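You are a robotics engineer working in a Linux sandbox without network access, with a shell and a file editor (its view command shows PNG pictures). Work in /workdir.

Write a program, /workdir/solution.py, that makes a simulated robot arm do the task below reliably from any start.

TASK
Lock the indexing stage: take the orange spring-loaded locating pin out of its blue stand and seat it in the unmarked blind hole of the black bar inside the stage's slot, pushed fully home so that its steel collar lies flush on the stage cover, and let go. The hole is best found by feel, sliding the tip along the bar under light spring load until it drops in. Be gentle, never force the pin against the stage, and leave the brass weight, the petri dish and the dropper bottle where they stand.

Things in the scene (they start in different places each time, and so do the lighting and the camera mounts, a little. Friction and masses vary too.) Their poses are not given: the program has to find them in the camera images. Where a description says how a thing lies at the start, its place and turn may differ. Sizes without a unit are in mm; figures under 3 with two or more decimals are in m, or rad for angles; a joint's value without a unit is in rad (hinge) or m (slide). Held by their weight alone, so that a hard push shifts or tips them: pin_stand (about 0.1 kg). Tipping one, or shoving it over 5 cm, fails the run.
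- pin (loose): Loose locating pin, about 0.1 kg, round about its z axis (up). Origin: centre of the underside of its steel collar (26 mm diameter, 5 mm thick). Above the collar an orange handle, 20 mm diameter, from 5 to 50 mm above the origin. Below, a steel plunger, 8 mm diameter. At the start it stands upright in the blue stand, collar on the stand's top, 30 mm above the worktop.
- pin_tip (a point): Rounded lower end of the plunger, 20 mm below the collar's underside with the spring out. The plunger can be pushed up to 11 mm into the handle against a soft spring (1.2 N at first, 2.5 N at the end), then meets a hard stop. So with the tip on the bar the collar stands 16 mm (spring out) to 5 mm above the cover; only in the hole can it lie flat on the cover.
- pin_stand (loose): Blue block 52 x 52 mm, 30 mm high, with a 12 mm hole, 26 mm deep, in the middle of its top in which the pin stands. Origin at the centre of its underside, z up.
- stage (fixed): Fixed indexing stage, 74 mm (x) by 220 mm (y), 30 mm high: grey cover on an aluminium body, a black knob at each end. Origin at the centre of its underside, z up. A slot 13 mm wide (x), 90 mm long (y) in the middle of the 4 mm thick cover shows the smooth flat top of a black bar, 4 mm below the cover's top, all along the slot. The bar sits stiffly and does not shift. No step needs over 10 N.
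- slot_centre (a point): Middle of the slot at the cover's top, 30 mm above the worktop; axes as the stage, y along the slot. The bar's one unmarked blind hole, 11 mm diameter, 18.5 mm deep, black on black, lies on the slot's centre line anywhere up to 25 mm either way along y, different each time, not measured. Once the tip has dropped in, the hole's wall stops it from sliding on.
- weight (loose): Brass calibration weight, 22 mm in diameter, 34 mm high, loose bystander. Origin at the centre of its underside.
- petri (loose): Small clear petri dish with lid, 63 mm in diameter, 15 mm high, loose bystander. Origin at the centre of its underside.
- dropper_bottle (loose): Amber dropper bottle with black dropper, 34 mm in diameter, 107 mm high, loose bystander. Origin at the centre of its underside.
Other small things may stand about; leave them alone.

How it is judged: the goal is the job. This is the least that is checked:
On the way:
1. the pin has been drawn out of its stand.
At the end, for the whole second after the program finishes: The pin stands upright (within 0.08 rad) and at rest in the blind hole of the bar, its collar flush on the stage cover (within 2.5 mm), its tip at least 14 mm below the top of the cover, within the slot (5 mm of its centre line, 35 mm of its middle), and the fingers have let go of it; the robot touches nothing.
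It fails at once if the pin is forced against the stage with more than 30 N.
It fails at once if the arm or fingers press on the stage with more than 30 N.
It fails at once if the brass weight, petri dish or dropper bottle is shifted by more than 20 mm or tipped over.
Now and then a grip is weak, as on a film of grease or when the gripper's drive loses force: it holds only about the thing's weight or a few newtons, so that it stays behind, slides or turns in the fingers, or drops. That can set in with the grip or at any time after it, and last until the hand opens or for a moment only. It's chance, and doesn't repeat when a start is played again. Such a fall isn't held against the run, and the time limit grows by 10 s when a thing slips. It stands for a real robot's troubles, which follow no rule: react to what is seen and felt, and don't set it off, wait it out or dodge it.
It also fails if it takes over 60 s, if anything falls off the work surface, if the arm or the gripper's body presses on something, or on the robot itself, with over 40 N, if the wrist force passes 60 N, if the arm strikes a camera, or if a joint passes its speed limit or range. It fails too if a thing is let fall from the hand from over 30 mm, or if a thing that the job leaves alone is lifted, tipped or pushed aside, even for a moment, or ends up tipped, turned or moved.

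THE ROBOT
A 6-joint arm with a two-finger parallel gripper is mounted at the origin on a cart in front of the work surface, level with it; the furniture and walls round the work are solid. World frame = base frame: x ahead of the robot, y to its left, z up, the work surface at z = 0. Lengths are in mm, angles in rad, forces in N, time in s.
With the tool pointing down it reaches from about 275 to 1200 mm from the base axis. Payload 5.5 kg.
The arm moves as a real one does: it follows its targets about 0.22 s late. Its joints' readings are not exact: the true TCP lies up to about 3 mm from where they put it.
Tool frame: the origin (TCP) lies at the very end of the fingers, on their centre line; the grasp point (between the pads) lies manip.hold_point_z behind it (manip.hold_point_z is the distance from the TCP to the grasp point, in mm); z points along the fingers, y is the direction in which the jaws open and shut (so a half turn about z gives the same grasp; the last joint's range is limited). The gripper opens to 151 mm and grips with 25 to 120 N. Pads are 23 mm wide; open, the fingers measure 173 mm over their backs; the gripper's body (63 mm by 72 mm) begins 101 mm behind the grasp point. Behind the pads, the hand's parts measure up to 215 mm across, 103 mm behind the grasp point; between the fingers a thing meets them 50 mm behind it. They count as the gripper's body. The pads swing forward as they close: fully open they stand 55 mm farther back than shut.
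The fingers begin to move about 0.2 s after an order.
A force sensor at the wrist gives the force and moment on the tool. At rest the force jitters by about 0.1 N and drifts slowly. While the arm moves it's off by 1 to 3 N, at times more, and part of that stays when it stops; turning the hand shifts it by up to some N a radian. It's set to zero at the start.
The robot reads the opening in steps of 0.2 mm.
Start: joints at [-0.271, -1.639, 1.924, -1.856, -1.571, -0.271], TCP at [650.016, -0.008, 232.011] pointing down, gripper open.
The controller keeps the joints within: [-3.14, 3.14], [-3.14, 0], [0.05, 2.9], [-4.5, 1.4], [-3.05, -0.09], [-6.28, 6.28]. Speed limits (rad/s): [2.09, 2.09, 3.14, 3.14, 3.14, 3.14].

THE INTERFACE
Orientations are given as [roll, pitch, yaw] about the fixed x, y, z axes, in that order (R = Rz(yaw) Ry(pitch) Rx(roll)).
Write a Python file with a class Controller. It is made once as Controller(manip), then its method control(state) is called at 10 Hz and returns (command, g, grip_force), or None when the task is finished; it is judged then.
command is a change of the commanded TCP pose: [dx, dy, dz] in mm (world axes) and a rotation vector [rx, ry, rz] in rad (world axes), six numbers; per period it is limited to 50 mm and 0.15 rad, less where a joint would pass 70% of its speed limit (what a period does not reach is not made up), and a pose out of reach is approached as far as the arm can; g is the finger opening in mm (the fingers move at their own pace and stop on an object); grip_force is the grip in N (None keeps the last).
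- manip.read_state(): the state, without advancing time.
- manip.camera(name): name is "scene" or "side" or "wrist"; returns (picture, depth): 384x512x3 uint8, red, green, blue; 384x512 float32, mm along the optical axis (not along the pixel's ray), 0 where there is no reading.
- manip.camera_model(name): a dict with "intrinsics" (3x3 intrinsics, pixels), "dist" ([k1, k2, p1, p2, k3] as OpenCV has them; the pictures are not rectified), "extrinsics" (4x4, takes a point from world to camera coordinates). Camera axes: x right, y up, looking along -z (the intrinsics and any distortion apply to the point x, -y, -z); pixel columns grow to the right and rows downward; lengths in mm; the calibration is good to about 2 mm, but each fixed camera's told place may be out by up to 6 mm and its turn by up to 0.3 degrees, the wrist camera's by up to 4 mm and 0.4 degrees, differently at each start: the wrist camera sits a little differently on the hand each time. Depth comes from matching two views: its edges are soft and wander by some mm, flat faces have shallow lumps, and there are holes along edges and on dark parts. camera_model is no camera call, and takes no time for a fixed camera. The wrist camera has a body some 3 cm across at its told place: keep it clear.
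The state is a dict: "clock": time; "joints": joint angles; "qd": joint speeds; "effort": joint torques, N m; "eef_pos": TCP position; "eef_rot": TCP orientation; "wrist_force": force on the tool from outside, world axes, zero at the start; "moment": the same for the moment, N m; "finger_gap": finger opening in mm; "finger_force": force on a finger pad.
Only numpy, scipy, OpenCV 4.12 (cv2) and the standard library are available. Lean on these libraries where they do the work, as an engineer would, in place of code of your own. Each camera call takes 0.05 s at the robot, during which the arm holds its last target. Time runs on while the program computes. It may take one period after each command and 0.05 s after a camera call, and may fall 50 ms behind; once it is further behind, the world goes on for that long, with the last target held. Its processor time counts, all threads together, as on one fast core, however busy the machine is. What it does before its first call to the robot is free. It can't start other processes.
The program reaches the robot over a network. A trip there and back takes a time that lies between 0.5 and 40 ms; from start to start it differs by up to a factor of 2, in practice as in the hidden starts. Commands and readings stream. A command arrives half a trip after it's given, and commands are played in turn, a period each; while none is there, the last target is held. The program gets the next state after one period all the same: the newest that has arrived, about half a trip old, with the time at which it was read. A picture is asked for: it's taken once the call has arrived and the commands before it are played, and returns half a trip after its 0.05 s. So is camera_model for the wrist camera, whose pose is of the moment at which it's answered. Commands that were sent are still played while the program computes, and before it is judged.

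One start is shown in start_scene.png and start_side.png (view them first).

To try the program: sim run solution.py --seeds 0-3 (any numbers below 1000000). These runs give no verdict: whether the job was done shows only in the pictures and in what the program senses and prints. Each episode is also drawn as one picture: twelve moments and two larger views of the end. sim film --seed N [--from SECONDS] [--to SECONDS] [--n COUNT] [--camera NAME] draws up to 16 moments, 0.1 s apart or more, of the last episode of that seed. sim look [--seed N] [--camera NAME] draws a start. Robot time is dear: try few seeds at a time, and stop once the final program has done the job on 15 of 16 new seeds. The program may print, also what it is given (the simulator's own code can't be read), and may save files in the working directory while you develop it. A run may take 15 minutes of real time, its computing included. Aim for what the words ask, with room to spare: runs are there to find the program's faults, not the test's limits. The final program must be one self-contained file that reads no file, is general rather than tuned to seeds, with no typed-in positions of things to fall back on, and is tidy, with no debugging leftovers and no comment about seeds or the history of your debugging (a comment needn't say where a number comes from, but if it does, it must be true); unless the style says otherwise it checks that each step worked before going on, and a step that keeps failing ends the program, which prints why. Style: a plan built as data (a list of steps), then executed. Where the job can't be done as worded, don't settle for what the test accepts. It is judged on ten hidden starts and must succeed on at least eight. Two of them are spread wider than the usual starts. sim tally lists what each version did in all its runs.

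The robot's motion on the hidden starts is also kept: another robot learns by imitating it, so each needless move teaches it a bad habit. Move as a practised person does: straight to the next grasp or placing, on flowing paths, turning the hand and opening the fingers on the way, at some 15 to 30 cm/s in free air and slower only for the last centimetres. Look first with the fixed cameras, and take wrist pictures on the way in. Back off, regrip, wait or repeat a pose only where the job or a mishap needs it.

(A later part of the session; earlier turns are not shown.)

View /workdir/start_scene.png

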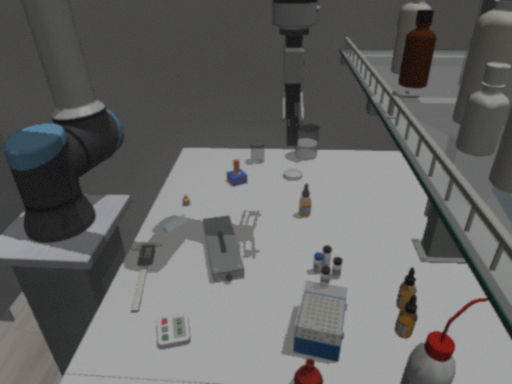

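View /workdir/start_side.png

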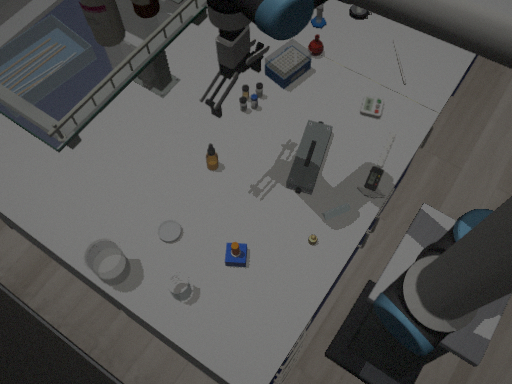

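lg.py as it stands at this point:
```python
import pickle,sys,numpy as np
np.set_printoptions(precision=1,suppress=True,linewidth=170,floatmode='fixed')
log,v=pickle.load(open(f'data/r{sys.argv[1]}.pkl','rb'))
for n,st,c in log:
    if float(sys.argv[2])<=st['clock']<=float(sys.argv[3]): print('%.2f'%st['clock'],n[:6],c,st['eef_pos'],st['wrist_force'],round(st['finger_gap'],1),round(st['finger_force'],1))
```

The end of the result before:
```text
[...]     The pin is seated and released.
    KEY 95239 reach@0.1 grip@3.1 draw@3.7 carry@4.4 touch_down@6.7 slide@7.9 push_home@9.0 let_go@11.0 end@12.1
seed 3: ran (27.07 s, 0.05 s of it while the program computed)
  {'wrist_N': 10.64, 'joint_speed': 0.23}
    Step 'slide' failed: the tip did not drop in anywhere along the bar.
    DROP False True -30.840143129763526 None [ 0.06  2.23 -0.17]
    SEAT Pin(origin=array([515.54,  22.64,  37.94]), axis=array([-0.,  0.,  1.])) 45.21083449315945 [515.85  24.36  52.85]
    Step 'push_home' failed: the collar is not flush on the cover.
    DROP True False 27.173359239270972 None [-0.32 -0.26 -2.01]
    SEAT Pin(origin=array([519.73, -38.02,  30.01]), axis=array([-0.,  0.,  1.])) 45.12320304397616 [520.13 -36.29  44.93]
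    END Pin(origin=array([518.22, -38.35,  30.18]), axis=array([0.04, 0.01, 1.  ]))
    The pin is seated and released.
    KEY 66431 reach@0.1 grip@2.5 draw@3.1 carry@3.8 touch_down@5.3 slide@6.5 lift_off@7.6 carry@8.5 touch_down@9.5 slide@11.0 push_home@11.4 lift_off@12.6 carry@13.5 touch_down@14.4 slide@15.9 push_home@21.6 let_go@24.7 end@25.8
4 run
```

```bash
cd /workdir; python3 lg.py 95239 2 12; echo; python3 lg.py 66431 5.3 13;  python3 lg.py 66431 21 25
```

```text
2.04 reach [463.0 306.5 144.0] [480.4 279.4 175.4] [-0.4  0.2  0.4] 49.9 0.0
2.14 reach [463.0 306.5 133.0] [473.1 291.0 166.6] [-0.6  0.5  0.3] 49.9 0.0
2.24 reach [463.0 306.5 122.0] [468.2 298.8 157.1] [-0.9  0.7  0.3] 49.9 0.0
2.41 reach [462.8 306.5 109.6] [464.3 304.6 141.4] [-0.6  0.6 -0.1] 49.9 0.0
2.51 reach [462.4 306.4  95.3] [463.7 305.8 133.4] [ 0.1 -0.1  0.6] 49.9 0.0
2.61 reach [461.8 306.3  80.4] [463.4 306.3 123.7] [-0.2  0.2  0.4] 49.9 0.0
2.71 reach [461.2 306.1  66.5] [463.2 306.4 111.9] [-0.1  0.4  0.0] 49.9 0.0
2.81 reach [460.6 305.9  54.8] [462.8 306.5  98.7] [-0.6 -0.2 -0.6] 49.9 0.0
2.91 reach [460.2 305.8  46.8] [462.3 306.4  84.8] [-0.6  0.4 -0.6] 49.9 0.0
3.01 reach [460.1 305.8  43.8] [461.7 306.2  71.6] [-0.3 -0.3 -0.3] 49.9 0.0
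3.11 grip [460.1 305.8  43.8] [461.1 306.1  60.3] [ 0.2  0.1 -0.5] 49.9 0.0
3.21 grip [460.1 305.8  43.8] [460.5 305.9  52.1] [-0.2 -0.5 -0.7] 49.9 0.0
3.31 grip [460.1 305.8  43.8] [460.2 305.8  47.5] [ 0.1 -0.6 -0.2] 49.9 0.0
3.41 grip [460.1 305.8  43.8] [460.1 305.8  45.3] [ 0.1  0.0 -0.0] 49.9 0.0
3.51 grip [460.1 305.8  43.8] [460.1 305.8  44.5] [ 0.2 -0.2  0.1] 38.4 0.0
3.61 grip [460.1 305.8  43.8] [460.1 305.8  44.1] [ 0.0 -0.3  0.2] 22.3 0.0
3.71 draw [460.1 305.8  47.2] [460.6 306.0  44.4] [-2.2 -0.8  9.9] 17.1 60.0
3.81 draw [460.1 305.8  56.1] [460.6 305.9  44.5] [-1.7 -0.4  7.8] 17.1 60.1
3.91 draw [460.1 305.8  68.3] [460.0 305.8  45.0] [-0.2  0.0 -1.4] 17.1 59.8
4.01 draw [460.1 305.8  81.6] [459.8 305.7  48.6] [ 0.5  0.2 -2.0] 17.1 59.8
4.11 draw [460.1 305.8  93.8] [459.9 305.7  56.0] [-0.2 -0.3 -1.6] 17.1 59.8
4.21 draw [460.1 305.8 106.0] [460.0 305.8  66.2] [-0.2  0.3 -1.2] 17.1 59.8
4.38 carry [460.9 303.3 117.9] [460.4 305.9  84.1] [-0.5 -0.2 -0.8] 17.1 59.8
4.47 carry [463.2 295.9 129.0] [460.2 305.7  93.0] [-0.7  0.5 -0.9] 17.1 59.8
4.58 carry [467.0 284.4 139.2] [460.4 304.9 103.3] [-0.1  0.8 -1.1] 17.1 59.8
4.67 carry [471.9 269.0 148.6] [461.5 301.8 114.2] [-0.2  0.6 -0.4] 17.1 59.8
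4.78 carry [477.9 250.4 157.1] [463.7 295.3 125.1] [ 0.5  0.7 -1.2] 17.1 59.8
4.88 carry [484.8 229.0 164.7] [467.1 285.0 135.4] [ 0.2  0.5 -0.6] 17.1 59.8
4.97 carry [492.4 205.4 171.3] [471.8 271.1 144.9] [-0.8  0.3 -2.0] 17.1 59.8
5.08 carry [500.6 180.1 177.0] [477.5 253.9 153.7] [ 0.0  0.5 -1.6] 17.1 59.8
5.17 carry [509.2 153.4 181.6] [484.1 233.8 161.5] [-0.4 -0.1 -1.5] 17.1 59.8
5.28 carry [518.0 126.0 185.2] [491.5 211.4 168.4] [ 0.3  0.6 -0.5] 17.1 59.8
5.38 carry [526.9  98.4 187.7] [499.6 187.0 174.4] [-0.6  1.0 -1.4] 17.1 59.8
5.47 carry [535.7  71.0 189.0] [508.0 161.3 179.3] [-0.1 -0.2 -1.1] 17.1 59.8
5.58 carry [544.3  44.4 189.2] [516.7 134.6 183.2] [-0.9  1.1 -0.4] 17.1 59.8
5.67 carry [552.5  19.0 188.2] [525.4 107.5 186.0] [ 0.6 -0.4 -1.4] 17.1 59.8
5.78 carry [560.1  -4.6 186.0] [534.2  80.5 187.6] [ 0.2 -0.7  0.1] 17.1 59.8
5.88 carry [567.0 -26.0 182.5] [542.6  54.1 188.2] [ 0.5 -1.6 -0.5] 17.1 59.8
5.97 carry [573.0 -44.6 177.7] [550.7  28.7 187.6] [-0.3  0.2 -1.1] 17.1 59.8
6.08 carry [577.9 -59.9 171.6] [558.2   4.9 185.8] [-0.9 -0.4  0.2] 17.1 59.8
6.17 carry [581.7 -71.5 164.2] [565.1 -16.9 182.7] [ 0.3 -0.0 -0.4] 17.1 59.8
6.28 carry [584.0 -78.8 155.3] [571.1 -36.0 178.3] [ 0.1 -1.9 -0.7] 17.1 59.8
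6.38 carry [584.9 -81.4 145.1] [576.1 -52.1 172.6] [ 0.1 -0.2 -0.9] 17.1 59.8
6.47 carry [584.9 -81.4 134.1] [579.9 -64.6 165.5] [ 0.7 -0.4 -0.2] 17.1 59.8
6.58 carry [584.9 -81.4 123.1] [582.5 -73.0 157.1] [ 0.7 -1.0 -1.4] 17.1 59.8
6.74 touch_ [583.4 -81.5 109.2] [584.2 -79.2 142.1] [ 0.7 -0.3 -1.3] 17.1 59.8
6.84 touch_ [580.1 -81.7  92.6] [584.7 -80.5 134.3] [ 0.7 -0.2 -0.1] 17.1 59.8
6.94 touch_ [576.8 -82.0  78.1] [584.4 -81.1 124.1] [0.6 0.1 0.0] 17.1 59.8
7.04 touch_ [575.3 -82.1  70.2] [583.2 -81.5 111.3] [ 0.3  0.5 -0.6] 17.1 59.8
7.14 touch_ [575.3 -82.1  67.4] [580.8 -81.8  97.1] [ 1.4 -0.2 -0.7] 17.1 59.8
7.24 touch_ [575.3 -82.1  64.6] [578.2 -81.9  84.6] [ 0.0 -0.5 -1.3] 17.1 59.8
7.34 touch_ [575.3 -82.1  61.8] [576.6 -82.0  75.9] [-0.9  0.1 -1.7] 17.1 59.8
7.44 touch_ [575.3 -82.1  59.0] [575.8 -82.0  70.3] [-0.1 -0.5 -1.1] 17.1 59.8
7.54 touch_ [575.3 -82.1  56.2] [575.5 -82.1  66.3] [-0.1 -0.1 -1.0] 17.1 59.8
7.64 touch_ [575.3 -82.1  56.2] [575.4 -82.1  63.0] [ 0.1 -0.2 -0.8] 17.1 59.8
7.74 touch_ [575.3 -82.1  56.2] [575.3 -82.1  60.0] [-0.1 -0.2 -0.1] 17.1 59.8
7.84 touch_ [575.3 -82.1  56.2] [575.3 -82.1  58.0] [-0.5 -0.4  0.2] 17.1 59.8
7.94 slide [575.8 -81.1  56.2] [575.3 -82.1  57.0] [-0.3 -0.1  0.7] 17.1 59.9
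8.04 slide [576.2 -80.1  56.2] [575.4 -82.1  56.6] [-0.3 -0.0  0.9] 17.1 59.9
8.14 slide [576.7 -79.1  56.2] [575.5 -81.9  56.4] [-0.3 -0.5  1.0] 17.1 59.9
8.24 slide [577.1 -78.1  56.2] [575.8 -81.3  56.4] [-0.3 -0.5  0.8] 17.1 60.0
8.34 slide [577.6 -77.1  56.2] [576.2 -80.4  56.3] [-0.3 -0.5  0.9] 17.1 60.0
8.44 slide [578.0 -76.1  56.2] [576.6 -79.5  56.3] [ 0.1 -0.9  0.8] 17.1 60.0
8.54 slide [578.5 -75.1  56.2] [577.1 -78.5  56.3] [ 0.0 -0.6  0.8] 17.1 60.0
8.64 slide [578.9 -74.1  56.2] [577.5 -77.5  56.3] [ 0.2 -0.6  0.8] 17.1 60.0
8.74 slide [579.4 -73.1  56.2] [578.0 -76.3  56.3] [0.6 1.0 0.3] 17.1 59.9
8.84 slide [579.8 -72.1  56.2] [578.4 -75.3  56.2] [ 0.5  0.8 -0.3] 17.1 59.8
8.94 slide [579.2 -73.5  56.2] [578.7 -74.4  56.2] [-0.0 -0.2 -1.1] 17.1 60.0
9.04 push_h [579.2 -73.5  54.2] [579.1 -73.4  56.1] [ 0.0 -0.2 -0.9] 17.1 60.0
9.14 push_h [579.2 -73.5  52.2] [579.3 -73.1  56.1] [ 0.1 -0.2 -0.9] 17.1 60.0
9.24 push_h [579.2 -73.5  50.2] [579.3 -73.3  55.6] [ 0.1 -0.1 -1.0] 17.1 60.0
9.34 push_h [579.2 -73.5  48.2] [579.2 -73.4  54.3] [ 0.1 -0.0 -0.6] 17.1 60.0
9.44 push_h [579.2 -73.5  47.0] [579.2 -73.4  52.6] [ 0.2 -0.2 -0.8] 17.1 60.0
9.54 push_h [579.2 -73.5  46.5] [579.1 -73.4  50.7] [ 0.0 -0.4 -1.2] 17.1 60.0
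9.64 push_h [579.2 -73.5  46.2] [579.1 -73.4  49.0] [ 0.3 -0.4 -0.8] 17.1 60.0
9.74 push_h [579.2 -73.5  45.9] [579.1 -73.4  47.7] [ 0.2 -0.2 -1.1] 17.1 60.0
9.84 push_h [579.2 -73.5  45.6] [579.1 -73.4  46.9] [-0.1 -0.2 -0.9] 17.1 60.0
9.94 push_h [579.2 -73.5  45.3] [579.1 -73.4  46.4] [-0.1 -0.4 -1.1] 17.1 60.0
10.04 push_h [579.2 -73.5  45.0] [579.1 -73.4  46.0] [-0.1 -0.0 -0.8] 17.1 60.0
10.14 push_h [579.2 -73.5  44.7] [579.1 -73.4  45.7] [ 0.0 -0.1 -1.1] 17.1 60.0
10.24 push_h [579.2 -73.5  44.4] [579.1 -73.4  45.4] [-0.1 -0.3 -0.9] 17.1 60.0
10.34 push_h [579.2 -73.5  44.1] [579.1 -73.4  45.1] [-0.0 -0.2 -0.9] 17.1 60.0
10.44 push_h [579.2 -73.5  43.8] [579.1 -73.5  44.8] [ 0.1 -0.2 -0.9] 17.1 60.0
10.54 push_h [579.2 -73.5  43.5] [579.1 -73.5  44.5] [-0.3 -0.1 -0.3] 17.1 60.1
10.64 push_h [579.2 -73.5  44.4] [579.3 -73.5  44.4] [-1.1  0.3  4.7] 17.1 60.7
10.74 push_h [579.2 -73.5  44.4] [579.5 -73.6  44.3] [-1.7  0.7  7.8] 17.1 61.1
10.84 push_h [579.2 -73.5  44.4] [579.5 -73.6  44.4] [-0.5 -0.1  4.2] 17.1 61.0
11.01 let_go [579.2 -73.5  44.4] [579.4 -73.6  44.4] [ 0.5 -0.4  1.0] 17.1 60.4
11.11 let_go [579.2 -73.5  44.4] [579.3 -73.6  44.4] [ 0.4 -0.3  0.6] 17.1 60.3
11.21 let_go [579.2 -73.5  44.4] [579.3 -73.5  44.4] [ 0.4 -0.4  0.5] 17.1 60.3
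11.31 let_go [579.2 -73.5  50.1] [579.2 -73.5  44.4] [ 0.1 -0.2  0.3] 28.6 0.0
11.41 let_go [579.2 -73.5  63.7] [579.2 -73.5  44.5] [ 0.1 -0.2 -0.0] 44.7 0.0
11.51 let_go [579.2 -73.5  80.0] [579.1 -73.4  46.2] [ 0.0 -0.1 -0.9] 49.9 0.0
11.61 let_go [579.2 -73.5  93.7] [579.0 -73.4  52.2] [-0.2  0.1 -1.3] 49.9 0.0
11.71 let_go [579.2 -73.5  99.4] [579.1 -73.5  62.8] [-0.0  0.3 -0.3] 49.9 0.0
11.81 let_go [579.2 -73.5  99.4] [579.4 -73.6  75.7] [ 0.2 -0.5  1.0] 49.9 0.0
11.91 let_go [579.2 -73.5  99.4] [579.6 -73.7  86.9] [ 0.2 -0.1  1.0] 49.9 0.0

5.33 touch_ [517.6 -12.5 108.7] [517.8  -7.7 140.5] [ 0.1 -0.8 -1.2] 17.1 59.9
5.42 touch_ [518.1 -17.1  92.0] [517.6  -9.4 132.9] [-0.1  0.1 -0.5] 17.1 59.9
5.53 touch_ [518.7 -21.7  77.3] [517.7 -10.8 122.6] [-0.3  0.4 -1.0] 17.1 59.9
5.62 touch_ [518.9 -23.8  69.3] [518.1 -13.4 109.6] [ 0.1  0.1 -0.8] 17.1 59.9
5.72 touch_ [518.9 -23.8  66.5] [518.4 -16.8  95.3] [-0.6 -0.0 -0.7] 17.1 59.9
5.83 touch_ [518.9 -23.8  63.7] [518.6 -20.1  83.0] [ 0.3 -0.4 -2.3] 17.1 59.9
5.92 touch_ [518.9 -23.8  60.9] [518.6 -22.0  74.5] [-0.7  0.3 -2.1] 17.1 59.9
6.03 touch_ [518.9 -23.8  58.1] [518.7 -23.0  69.1] [-0.4 -0.2 -1.7] 17.1 59.9
6.12 touch_ [518.9 -23.8  55.3] [518.8 -23.4  65.1] [-0.0 -0.4 -1.6] 17.1 59.9
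6.22 touch_ [518.9 -23.8  55.3] [518.8 -23.6  61.8] [-0.4 -0.1 -1.5] 17.1 59.9
6.33 touch_ [518.9 -23.8  55.3] [518.9 -23.7  59.0] [-0.4  0.3  0.0] 17.1 60.0
6.42 touch_ [518.9 -23.8  55.3] [518.9 -23.7  57.0] [-0.2  0.2  0.1] 17.1 60.0
6.53 slide [519.0 -24.9  55.3] [518.9 -23.7  56.1] [-0.6  0.3  0.5] 17.1 60.0
6.62 slide [519.1 -26.0  55.3] [518.9 -23.8  55.7] [-0.3  0.6  0.7] 17.1 60.0
6.72 slide [519.2 -27.0  55.3] [519.0 -24.1  55.5] [-0.0  0.6  0.6] 17.1 60.1
6.83 slide [519.3 -28.1  55.3] [519.1 -24.9  55.4] [-0.2  0.4  0.4] 17.1 60.1
6.92 slide [519.3 -29.2  55.3] [519.1 -25.8  55.4] [-0.1  0.5  0.6] 17.1 60.1
7.03 slide [519.4 -30.3  55.3] [519.2 -26.8  55.4] [-0.0  0.2  0.5] 17.1 60.1
7.12 slide [519.5 -31.4  55.3] [519.3 -27.9  55.4] [0.0 0.3 0.2] 17.1 60.1
7.22 slide [519.6 -32.5  55.3] [519.4 -29.0  55.4] [0.2 0.5 0.5] 17.1 60.1
7.33 slide [519.7 -33.6  55.3] [519.5 -30.1  55.4] [-0.1  0.2  0.5] 17.1 60.1
7.42 slide [519.7 -34.7  55.3] [519.5 -31.2  55.4] [-0.2  0.6  0.5] 17.1 60.1
7.53 slide [519.8 -35.8  55.3] [519.6 -32.3  55.4] [ 0.2 -0.1  0.3] 17.1 60.1
7.62 lift_o [519.9 -36.6  59.5] [519.7 -33.5  55.4] [ 0.2 -3.0  0.1] 17.1 60.1
7.72 lift_o [519.9 -36.9  70.1] [519.8 -34.6  55.6] [ 0.2 -1.6 -0.1] 17.1 60.1
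7.83 lift_o [519.9 -36.9  84.7] [519.7 -35.5  56.9] [-0.2 -0.4 -2.1] 17.1 60.3
7.92 lift_o [519.9 -36.6 100.6] [519.6 -36.1  61.7] [-0.4 -0.1 -1.9] 17.1 60.3
8.03 lift_o [519.8 -36.3 115.2] [519.7 -36.5  70.9] [-0.5 -0.1 -1.6] 17.1 60.3
8.12 lift_o [519.8 -36.0 125.9] [519.9 -36.7  83.3] [ 0.1 -0.5 -1.2] 17.1 60.3
8.22 lift_o [519.8 -35.8 130.0] [520.1 -36.6  97.2] [-0.4 -0.0 -1.2] 17.1 60.3
8.32 lift_o [519.8 -35.7 134.1] [520.2 -36.5 110.2] [ 0.1 -0.3 -0.5] 17.1 60.3
8.49 carry [519.4 -30.5 138.3] [520.1 -36.1 124.1] [ 0.1 -0.3 -1.2] 17.1 60.3
8.59 carry [518.6 -19.4 142.0] [519.9 -35.8 128.8] [ 0.2 -0.4 -1.3] 17.1 60.3
8.69 carry [517.7  -8.2 144.7] [519.7 -33.8 133.0] [ 0.1 -0.7 -1.3] 17.1 60.3
8.79 carry [517.4  -3.2 145.7] [519.3 -28.3 137.0] [-0.2 -0.7 -1.4] 17.1 60.3
8.89 carry [517.4  -3.2 145.7] [518.7 -20.1 140.5] [ 0.3 -0.2 -1.4] 17.1 60.3
8.99 carry [517.4  -3.2 145.7] [518.1 -12.3 143.1] [ 0.5  0.2 -1.1] 17.1 60.3
9.09 carry [517.4  -3.2 145.7] [517.7  -7.4 144.5] [ 0.1  0.5 -1.3] 17.1 60.3
9.19 carry [517.4  -3.2 145.7] [517.5  -5.0 145.1] [-0.1  0.0 -1.2] 17.1 60.3
9.29 carry [517.4  -3.2 145.7] [517.3  -3.9 145.4] [-0.3 -0.1 -1.3] 17.1 60.3
9.46 touch_ [517.3  -1.6 141.9] [517.3  -3.3 145.6] [-0.2 -0.2 -1.4] 17.1 60.3
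9.56 touch_ [517.0   2.5 132.0] [517.3  -3.2 145.5] [-0.1 -0.5 -0.9] 17.1 60.3
9.66 touch_ [516.7   8.0 118.2] [517.3  -2.6 144.2] [-0.1 -0.4 -0.6] 17.1 60.3
9.76 touch_ [516.3  14.1 102.9] [517.4  -0.7 139.6] [ 0.0 -0.3 -0.0] 17.1 60.3
9.86 touch_ [516.0  19.6  88.2] [517.3   2.8 130.9] [-0.0 -0.6 -0.5] 17.1 60.3
9.96 touch_ [515.8  23.7  76.6] [517.1   7.5 119.0] [-0.0 -0.7 -1.5] 17.1 60.3
10.06 touch_ [515.7  25.3  70.2] [516.8  12.8 105.5] [ 0.0  0.7 -1.7] 17.1 60.3
10.16 touch_ [515.7  25.3  67.4] [516.4  17.7  92.3] [-0.1  0.1 -2.4] 17.1 60.3
10.26 touch_ [515.7  25.3  64.6] [516.0  21.4  81.7] [ 0.2 -0.3 -1.7] 17.1 60.3
10.36 touch_ [515.7  25.3  61.8] [515.7  23.6  74.3] [-0.4 -0.1 -2.0] 17.1 60.3
10.46 touch_ [515.7  25.3  59.0] [515.6  24.5  69.5] [-0.7 -0.2 -1.6] 17.1 60.3
10.56 touch_ [515.7  25.3  56.2] [515.6  25.0  65.8] [-0.1  0.3 -1.4] 17.1 60.3
10.66 touch_ [515.7  25.3  56.2] [515.6  25.2  62.6] [-0.2 -0.0 -1.6] 17.1 60.3
10.76 touch_ [515.7  25.3  56.2] [515.7  25.1  59.9] [-0.0 -1.5 -0.4] 17.1 60.6
10.86 touch_ [515.7  25.3  56.2] [515.7  25.1  57.9] [ 0.1 -1.5  0.2] 17.1 60.6
10.96 slide [515.8  24.2  56.2] [515.7  25.1  57.0] [-0.2 -1.8  0.5] 17.1 60.6
11.06 slide [515.9  23.1  56.2] [515.8  24.9  56.6] [-0.1 -2.6  0.6] 17.1 60.6
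11.16 slide [515.9  22.0  56.2] [515.8  24.6  56.4] [ 0.0 -1.1  0.4] 17.1 60.6
11.26 slide [515.6  26.1  56.2] [515.8  24.1  56.3] [-0.1  0.4  0.4] 17.1 60.6
11.36 push_h [515.6  26.1  55.7] [515.9  23.3  56.3] [-0.1  0.0  0.4] 17.1 60.6
11.46 push_h [515.6  26.1  55.2] [515.9  23.9  56.3] [-0.3 -0.5  0.4] 17.1 60.6
11.56 push_h [515.7  25.8  54.7] [515.8  24.8  56.1] [-0.1 -2.6  0.4] 17.1 60.6
11.66 push_h [515.7  25.6  54.2] [515.8  25.2  55.9] [-0.1 -4.8  0.6] 17.1 60.6
11.76 push_h [515.7  25.3  53.7] [515.9  25.3  55.5] [-0.2 -5.3  0.5] 17.1 60.6
11.86 push_h [515.7  25.1  53.2] [515.9  25.2  55.0] [-0.2 -5.0  0.4] 17.1 60.6
11.96 push_h [515.7  24.8  52.7] [515.9  25.1  54.5] [-0.1 -4.2  0.5] 17.1 60.6
12.06 push_h [515.7  24.6  52.2] [515.9  25.0  54.0] [-0.2 -3.4  0.8] 17.1 60.7
12.16 push_h [515.8  24.4  51.7] [515.8  24.8  53.5] [-0.1 -2.5  0.7] 17.1 60.7
12.26 push_h [515.8  24.4  53.0] [515.8  24.7  53.0] [-0.0 -1.5  1.0] 17.1 60.7
12.36 push_h [515.8  24.4  53.0] [515.8  24.5  52.5] [ 0.1 -0.8  0.8] 17.1 60.7
12.46 push_h [515.8  24.4  53.0] [515.8  24.4  52.5] [-0.0 -0.4  0.8] 17.1 60.7
12.62 lift_o [515.8  24.4  57.2] [515.8  24.4  52.8] [-0.0  0.1  0.8] 17.1 60.7
12.72 lift_o [515.8  24.4  68.2] [515.8  24.3  53.0] [0.1 0.2 0.5] 17.1 60.6
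12.82 lift_o [515.8  24.4  83.3] [515.7  24.4  54.6] [ 0.1 -0.1 -0.3] 17.1 60.6
12.92 lift_o [515.8  24.4  99.7] [515.7  24.4  59.7] [ 1.2  0.1 -1.1] 17.1 60.6
21.04 slide [519.8 -33.8  56.1] [519.6 -30.2  56.2] [-0.1  0.6  0.3] 17.1 60.6
21.14 slide [519.9 -34.9  56.1] [519.7 -31.3  56.2] [0.1 0.6 0.5] 17.1 60.6
21.24 slide [520.0 -36.0  56.1] [519.8 -32.4  56.2] [-0.2  0.2  0.6] 17.1 60.6
21.34 slide [520.1 -37.1  56.1] [519.9 -33.6  56.2] [ 0.1 -2.1  0.0] 17.1 60.6
21.44 slide [520.1 -38.1  56.1] [520.0 -34.8  56.2] [ 0.0 -1.1  0.1] 17.1 60.6
21.54 slide [520.0 -36.2  56.1] [519.9 -35.7  56.1] [-0.3  0.1 -1.5] 16.9 60.5
21.64 push_h [520.0 -36.2  55.6] [519.9 -36.7  56.0] [-0.0 -0.2 -1.4] 16.9 60.5
21.74 push_h [520.0 -36.2  55.1] [519.9 -36.8  56.0] [ 0.1 -0.0 -1.3] 16.9 60.5
21.84 push_h [520.0 -36.2  54.6] [519.9 -36.5  55.9] [-0.0  0.0 -1.3] 16.9 60.5
21.94 push_h [520.0 -36.2  54.1] [519.9 -36.4  55.5] [-0.1  0.2 -1.2] 16.9 60.5
22.04 push_h [520.0 -36.2  53.6] [519.9 -36.3  55.1] [ 0.1  0.1 -1.5] 16.9 60.5
22.14 push_h [520.0 -36.2  53.1] [519.9 -36.2  54.6] [ 0.0 -0.2 -1.6] 16.9 60.5
22.24 push_h [520.0 -36.2  52.6] [519.9 -36.2  54.1] [-0.0 -0.0 -1.4] 16.9 60.5
22.34 push_h [520.0 -36.2  52.1] [519.9 -36.2  53.6] [-0.2  0.3 -1.2] 16.9 60.5
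22.44 push_h [520.0 -36.2  51.6] [519.9 -36.2  53.1] [-0.0  0.0 -1.3] 16.9 60.5
22.54 push_h [520.0 -36.2  51.1] [519.9 -36.2  52.6] [ 0.0  0.0 -1.1] 16.9 60.5
22.64 push_h [520.0 -36.2  50.6] [519.9 -36.2  52.1] [ 0.1 -0.1 -1.2] 16.9 60.5
22.74 push_h [520.0 -36.2  50.1] [519.9 -36.2  51.6] [ 0.3  0.1 -1.2] 16.9 60.5
22.84 push_h [520.0 -36.2  49.6] [519.9 -36.2  51.1] [ 0.1  0.1 -1.4] 16.9 60.5
22.94 push_h [520.0 -36.2  49.1] [519.9 -36.2  50.6] [ 0.1 -0.0 -1.0] 16.9 60.5
23.04 push_h [520.0 -36.2  48.6] [519.9 -36.2  50.1] [ 0.3  0.0 -1.4] 16.9 60.5
23.14 push_h [520.0 -36.2  48.1] [519.9 -36.2  49.6] [ 0.1 -0.1 -1.2] 16.9 60.5
23.24 push_h [520.0 -36.2  47.6] [519.9 -36.2  49.1] [ 0.1  0.2 -1.4] 16.9 60.5
23.34 push_h [520.0 -36.2  47.1] [519.9 -36.2  48.6] [ 0.4 -0.2 -1.3] 16.9 60.5
23.44 push_h [520.0 -36.2  46.6] [519.9 -36.2  48.1] [ 0.2  0.0 -1.4] 16.9 60.5
23.54 push_h [520.0 -36.2  46.3] [519.9 -36.2  47.6] [ 0.1 -0.0 -1.5] 16.9 60.5
23.64 push_h [520.0 -36.2  46.0] [519.9 -36.2  47.1] [ 0.1  0.1 -1.4] 16.9 60.5
23.74 push_h [520.0 -36.2  45.7] [519.9 -36.2  46.7] [ 0.0  0.2 -1.4] 16.9 60.5
23.84 push_h [520.0 -36.2  45.4] [519.9 -36.2  46.4] [-0.1  0.2 -1.2] 16.9 60.5
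23.94 push_h [520.0 -36.2  45.1] [519.9 -36.2  46.0] [ 0.1  0.2 -1.1] 16.9 60.5
24.04 push_h [520.0 -36.2  44.8] [519.9 -36.2  45.7] [ 0.1  0.1 -1.2] 16.9 60.5
24.14 push_h [520.0 -36.2  44.5] [519.9 -36.2  45.4] [-0.0  0.1 -1.3] 16.9 60.5
24.24 push_h [520.0 -36.2  44.2] [519.9 -36.2  45.1] [-0.1  0.2 -1.2] 16.9 60.5
24.34 push_h [520.0 -36.2  44.9] [520.0 -36.2  44.9] [-0.7  0.4  2.5] 16.9 61.1
24.44 push_h [520.0 -36.2  44.9] [520.2 -36.3  44.9] [-1.3  0.5  5.9] 16.9 61.6
24.54 push_h [520.0 -36.2  44.9] [520.2 -36.3  44.9] [-0.3  0.1  2.9] 16.9 61.3
24.71 let_go [520.0 -36.2  44.9] [520.1 -36.3  44.9] [ 0.4 -0.2  0.5] 16.9 60.9
24.81 let_go [520.0 -36.2  44.9] [520.1 -36.3  44.9] [ 0.2 -0.1  0.1] 16.9 60.9
24.91 let_go [520.0 -36.2  44.9] [520.1 -36.3  44.9] [ 0.3 -0.1  0.0] 16.9 60.9
```

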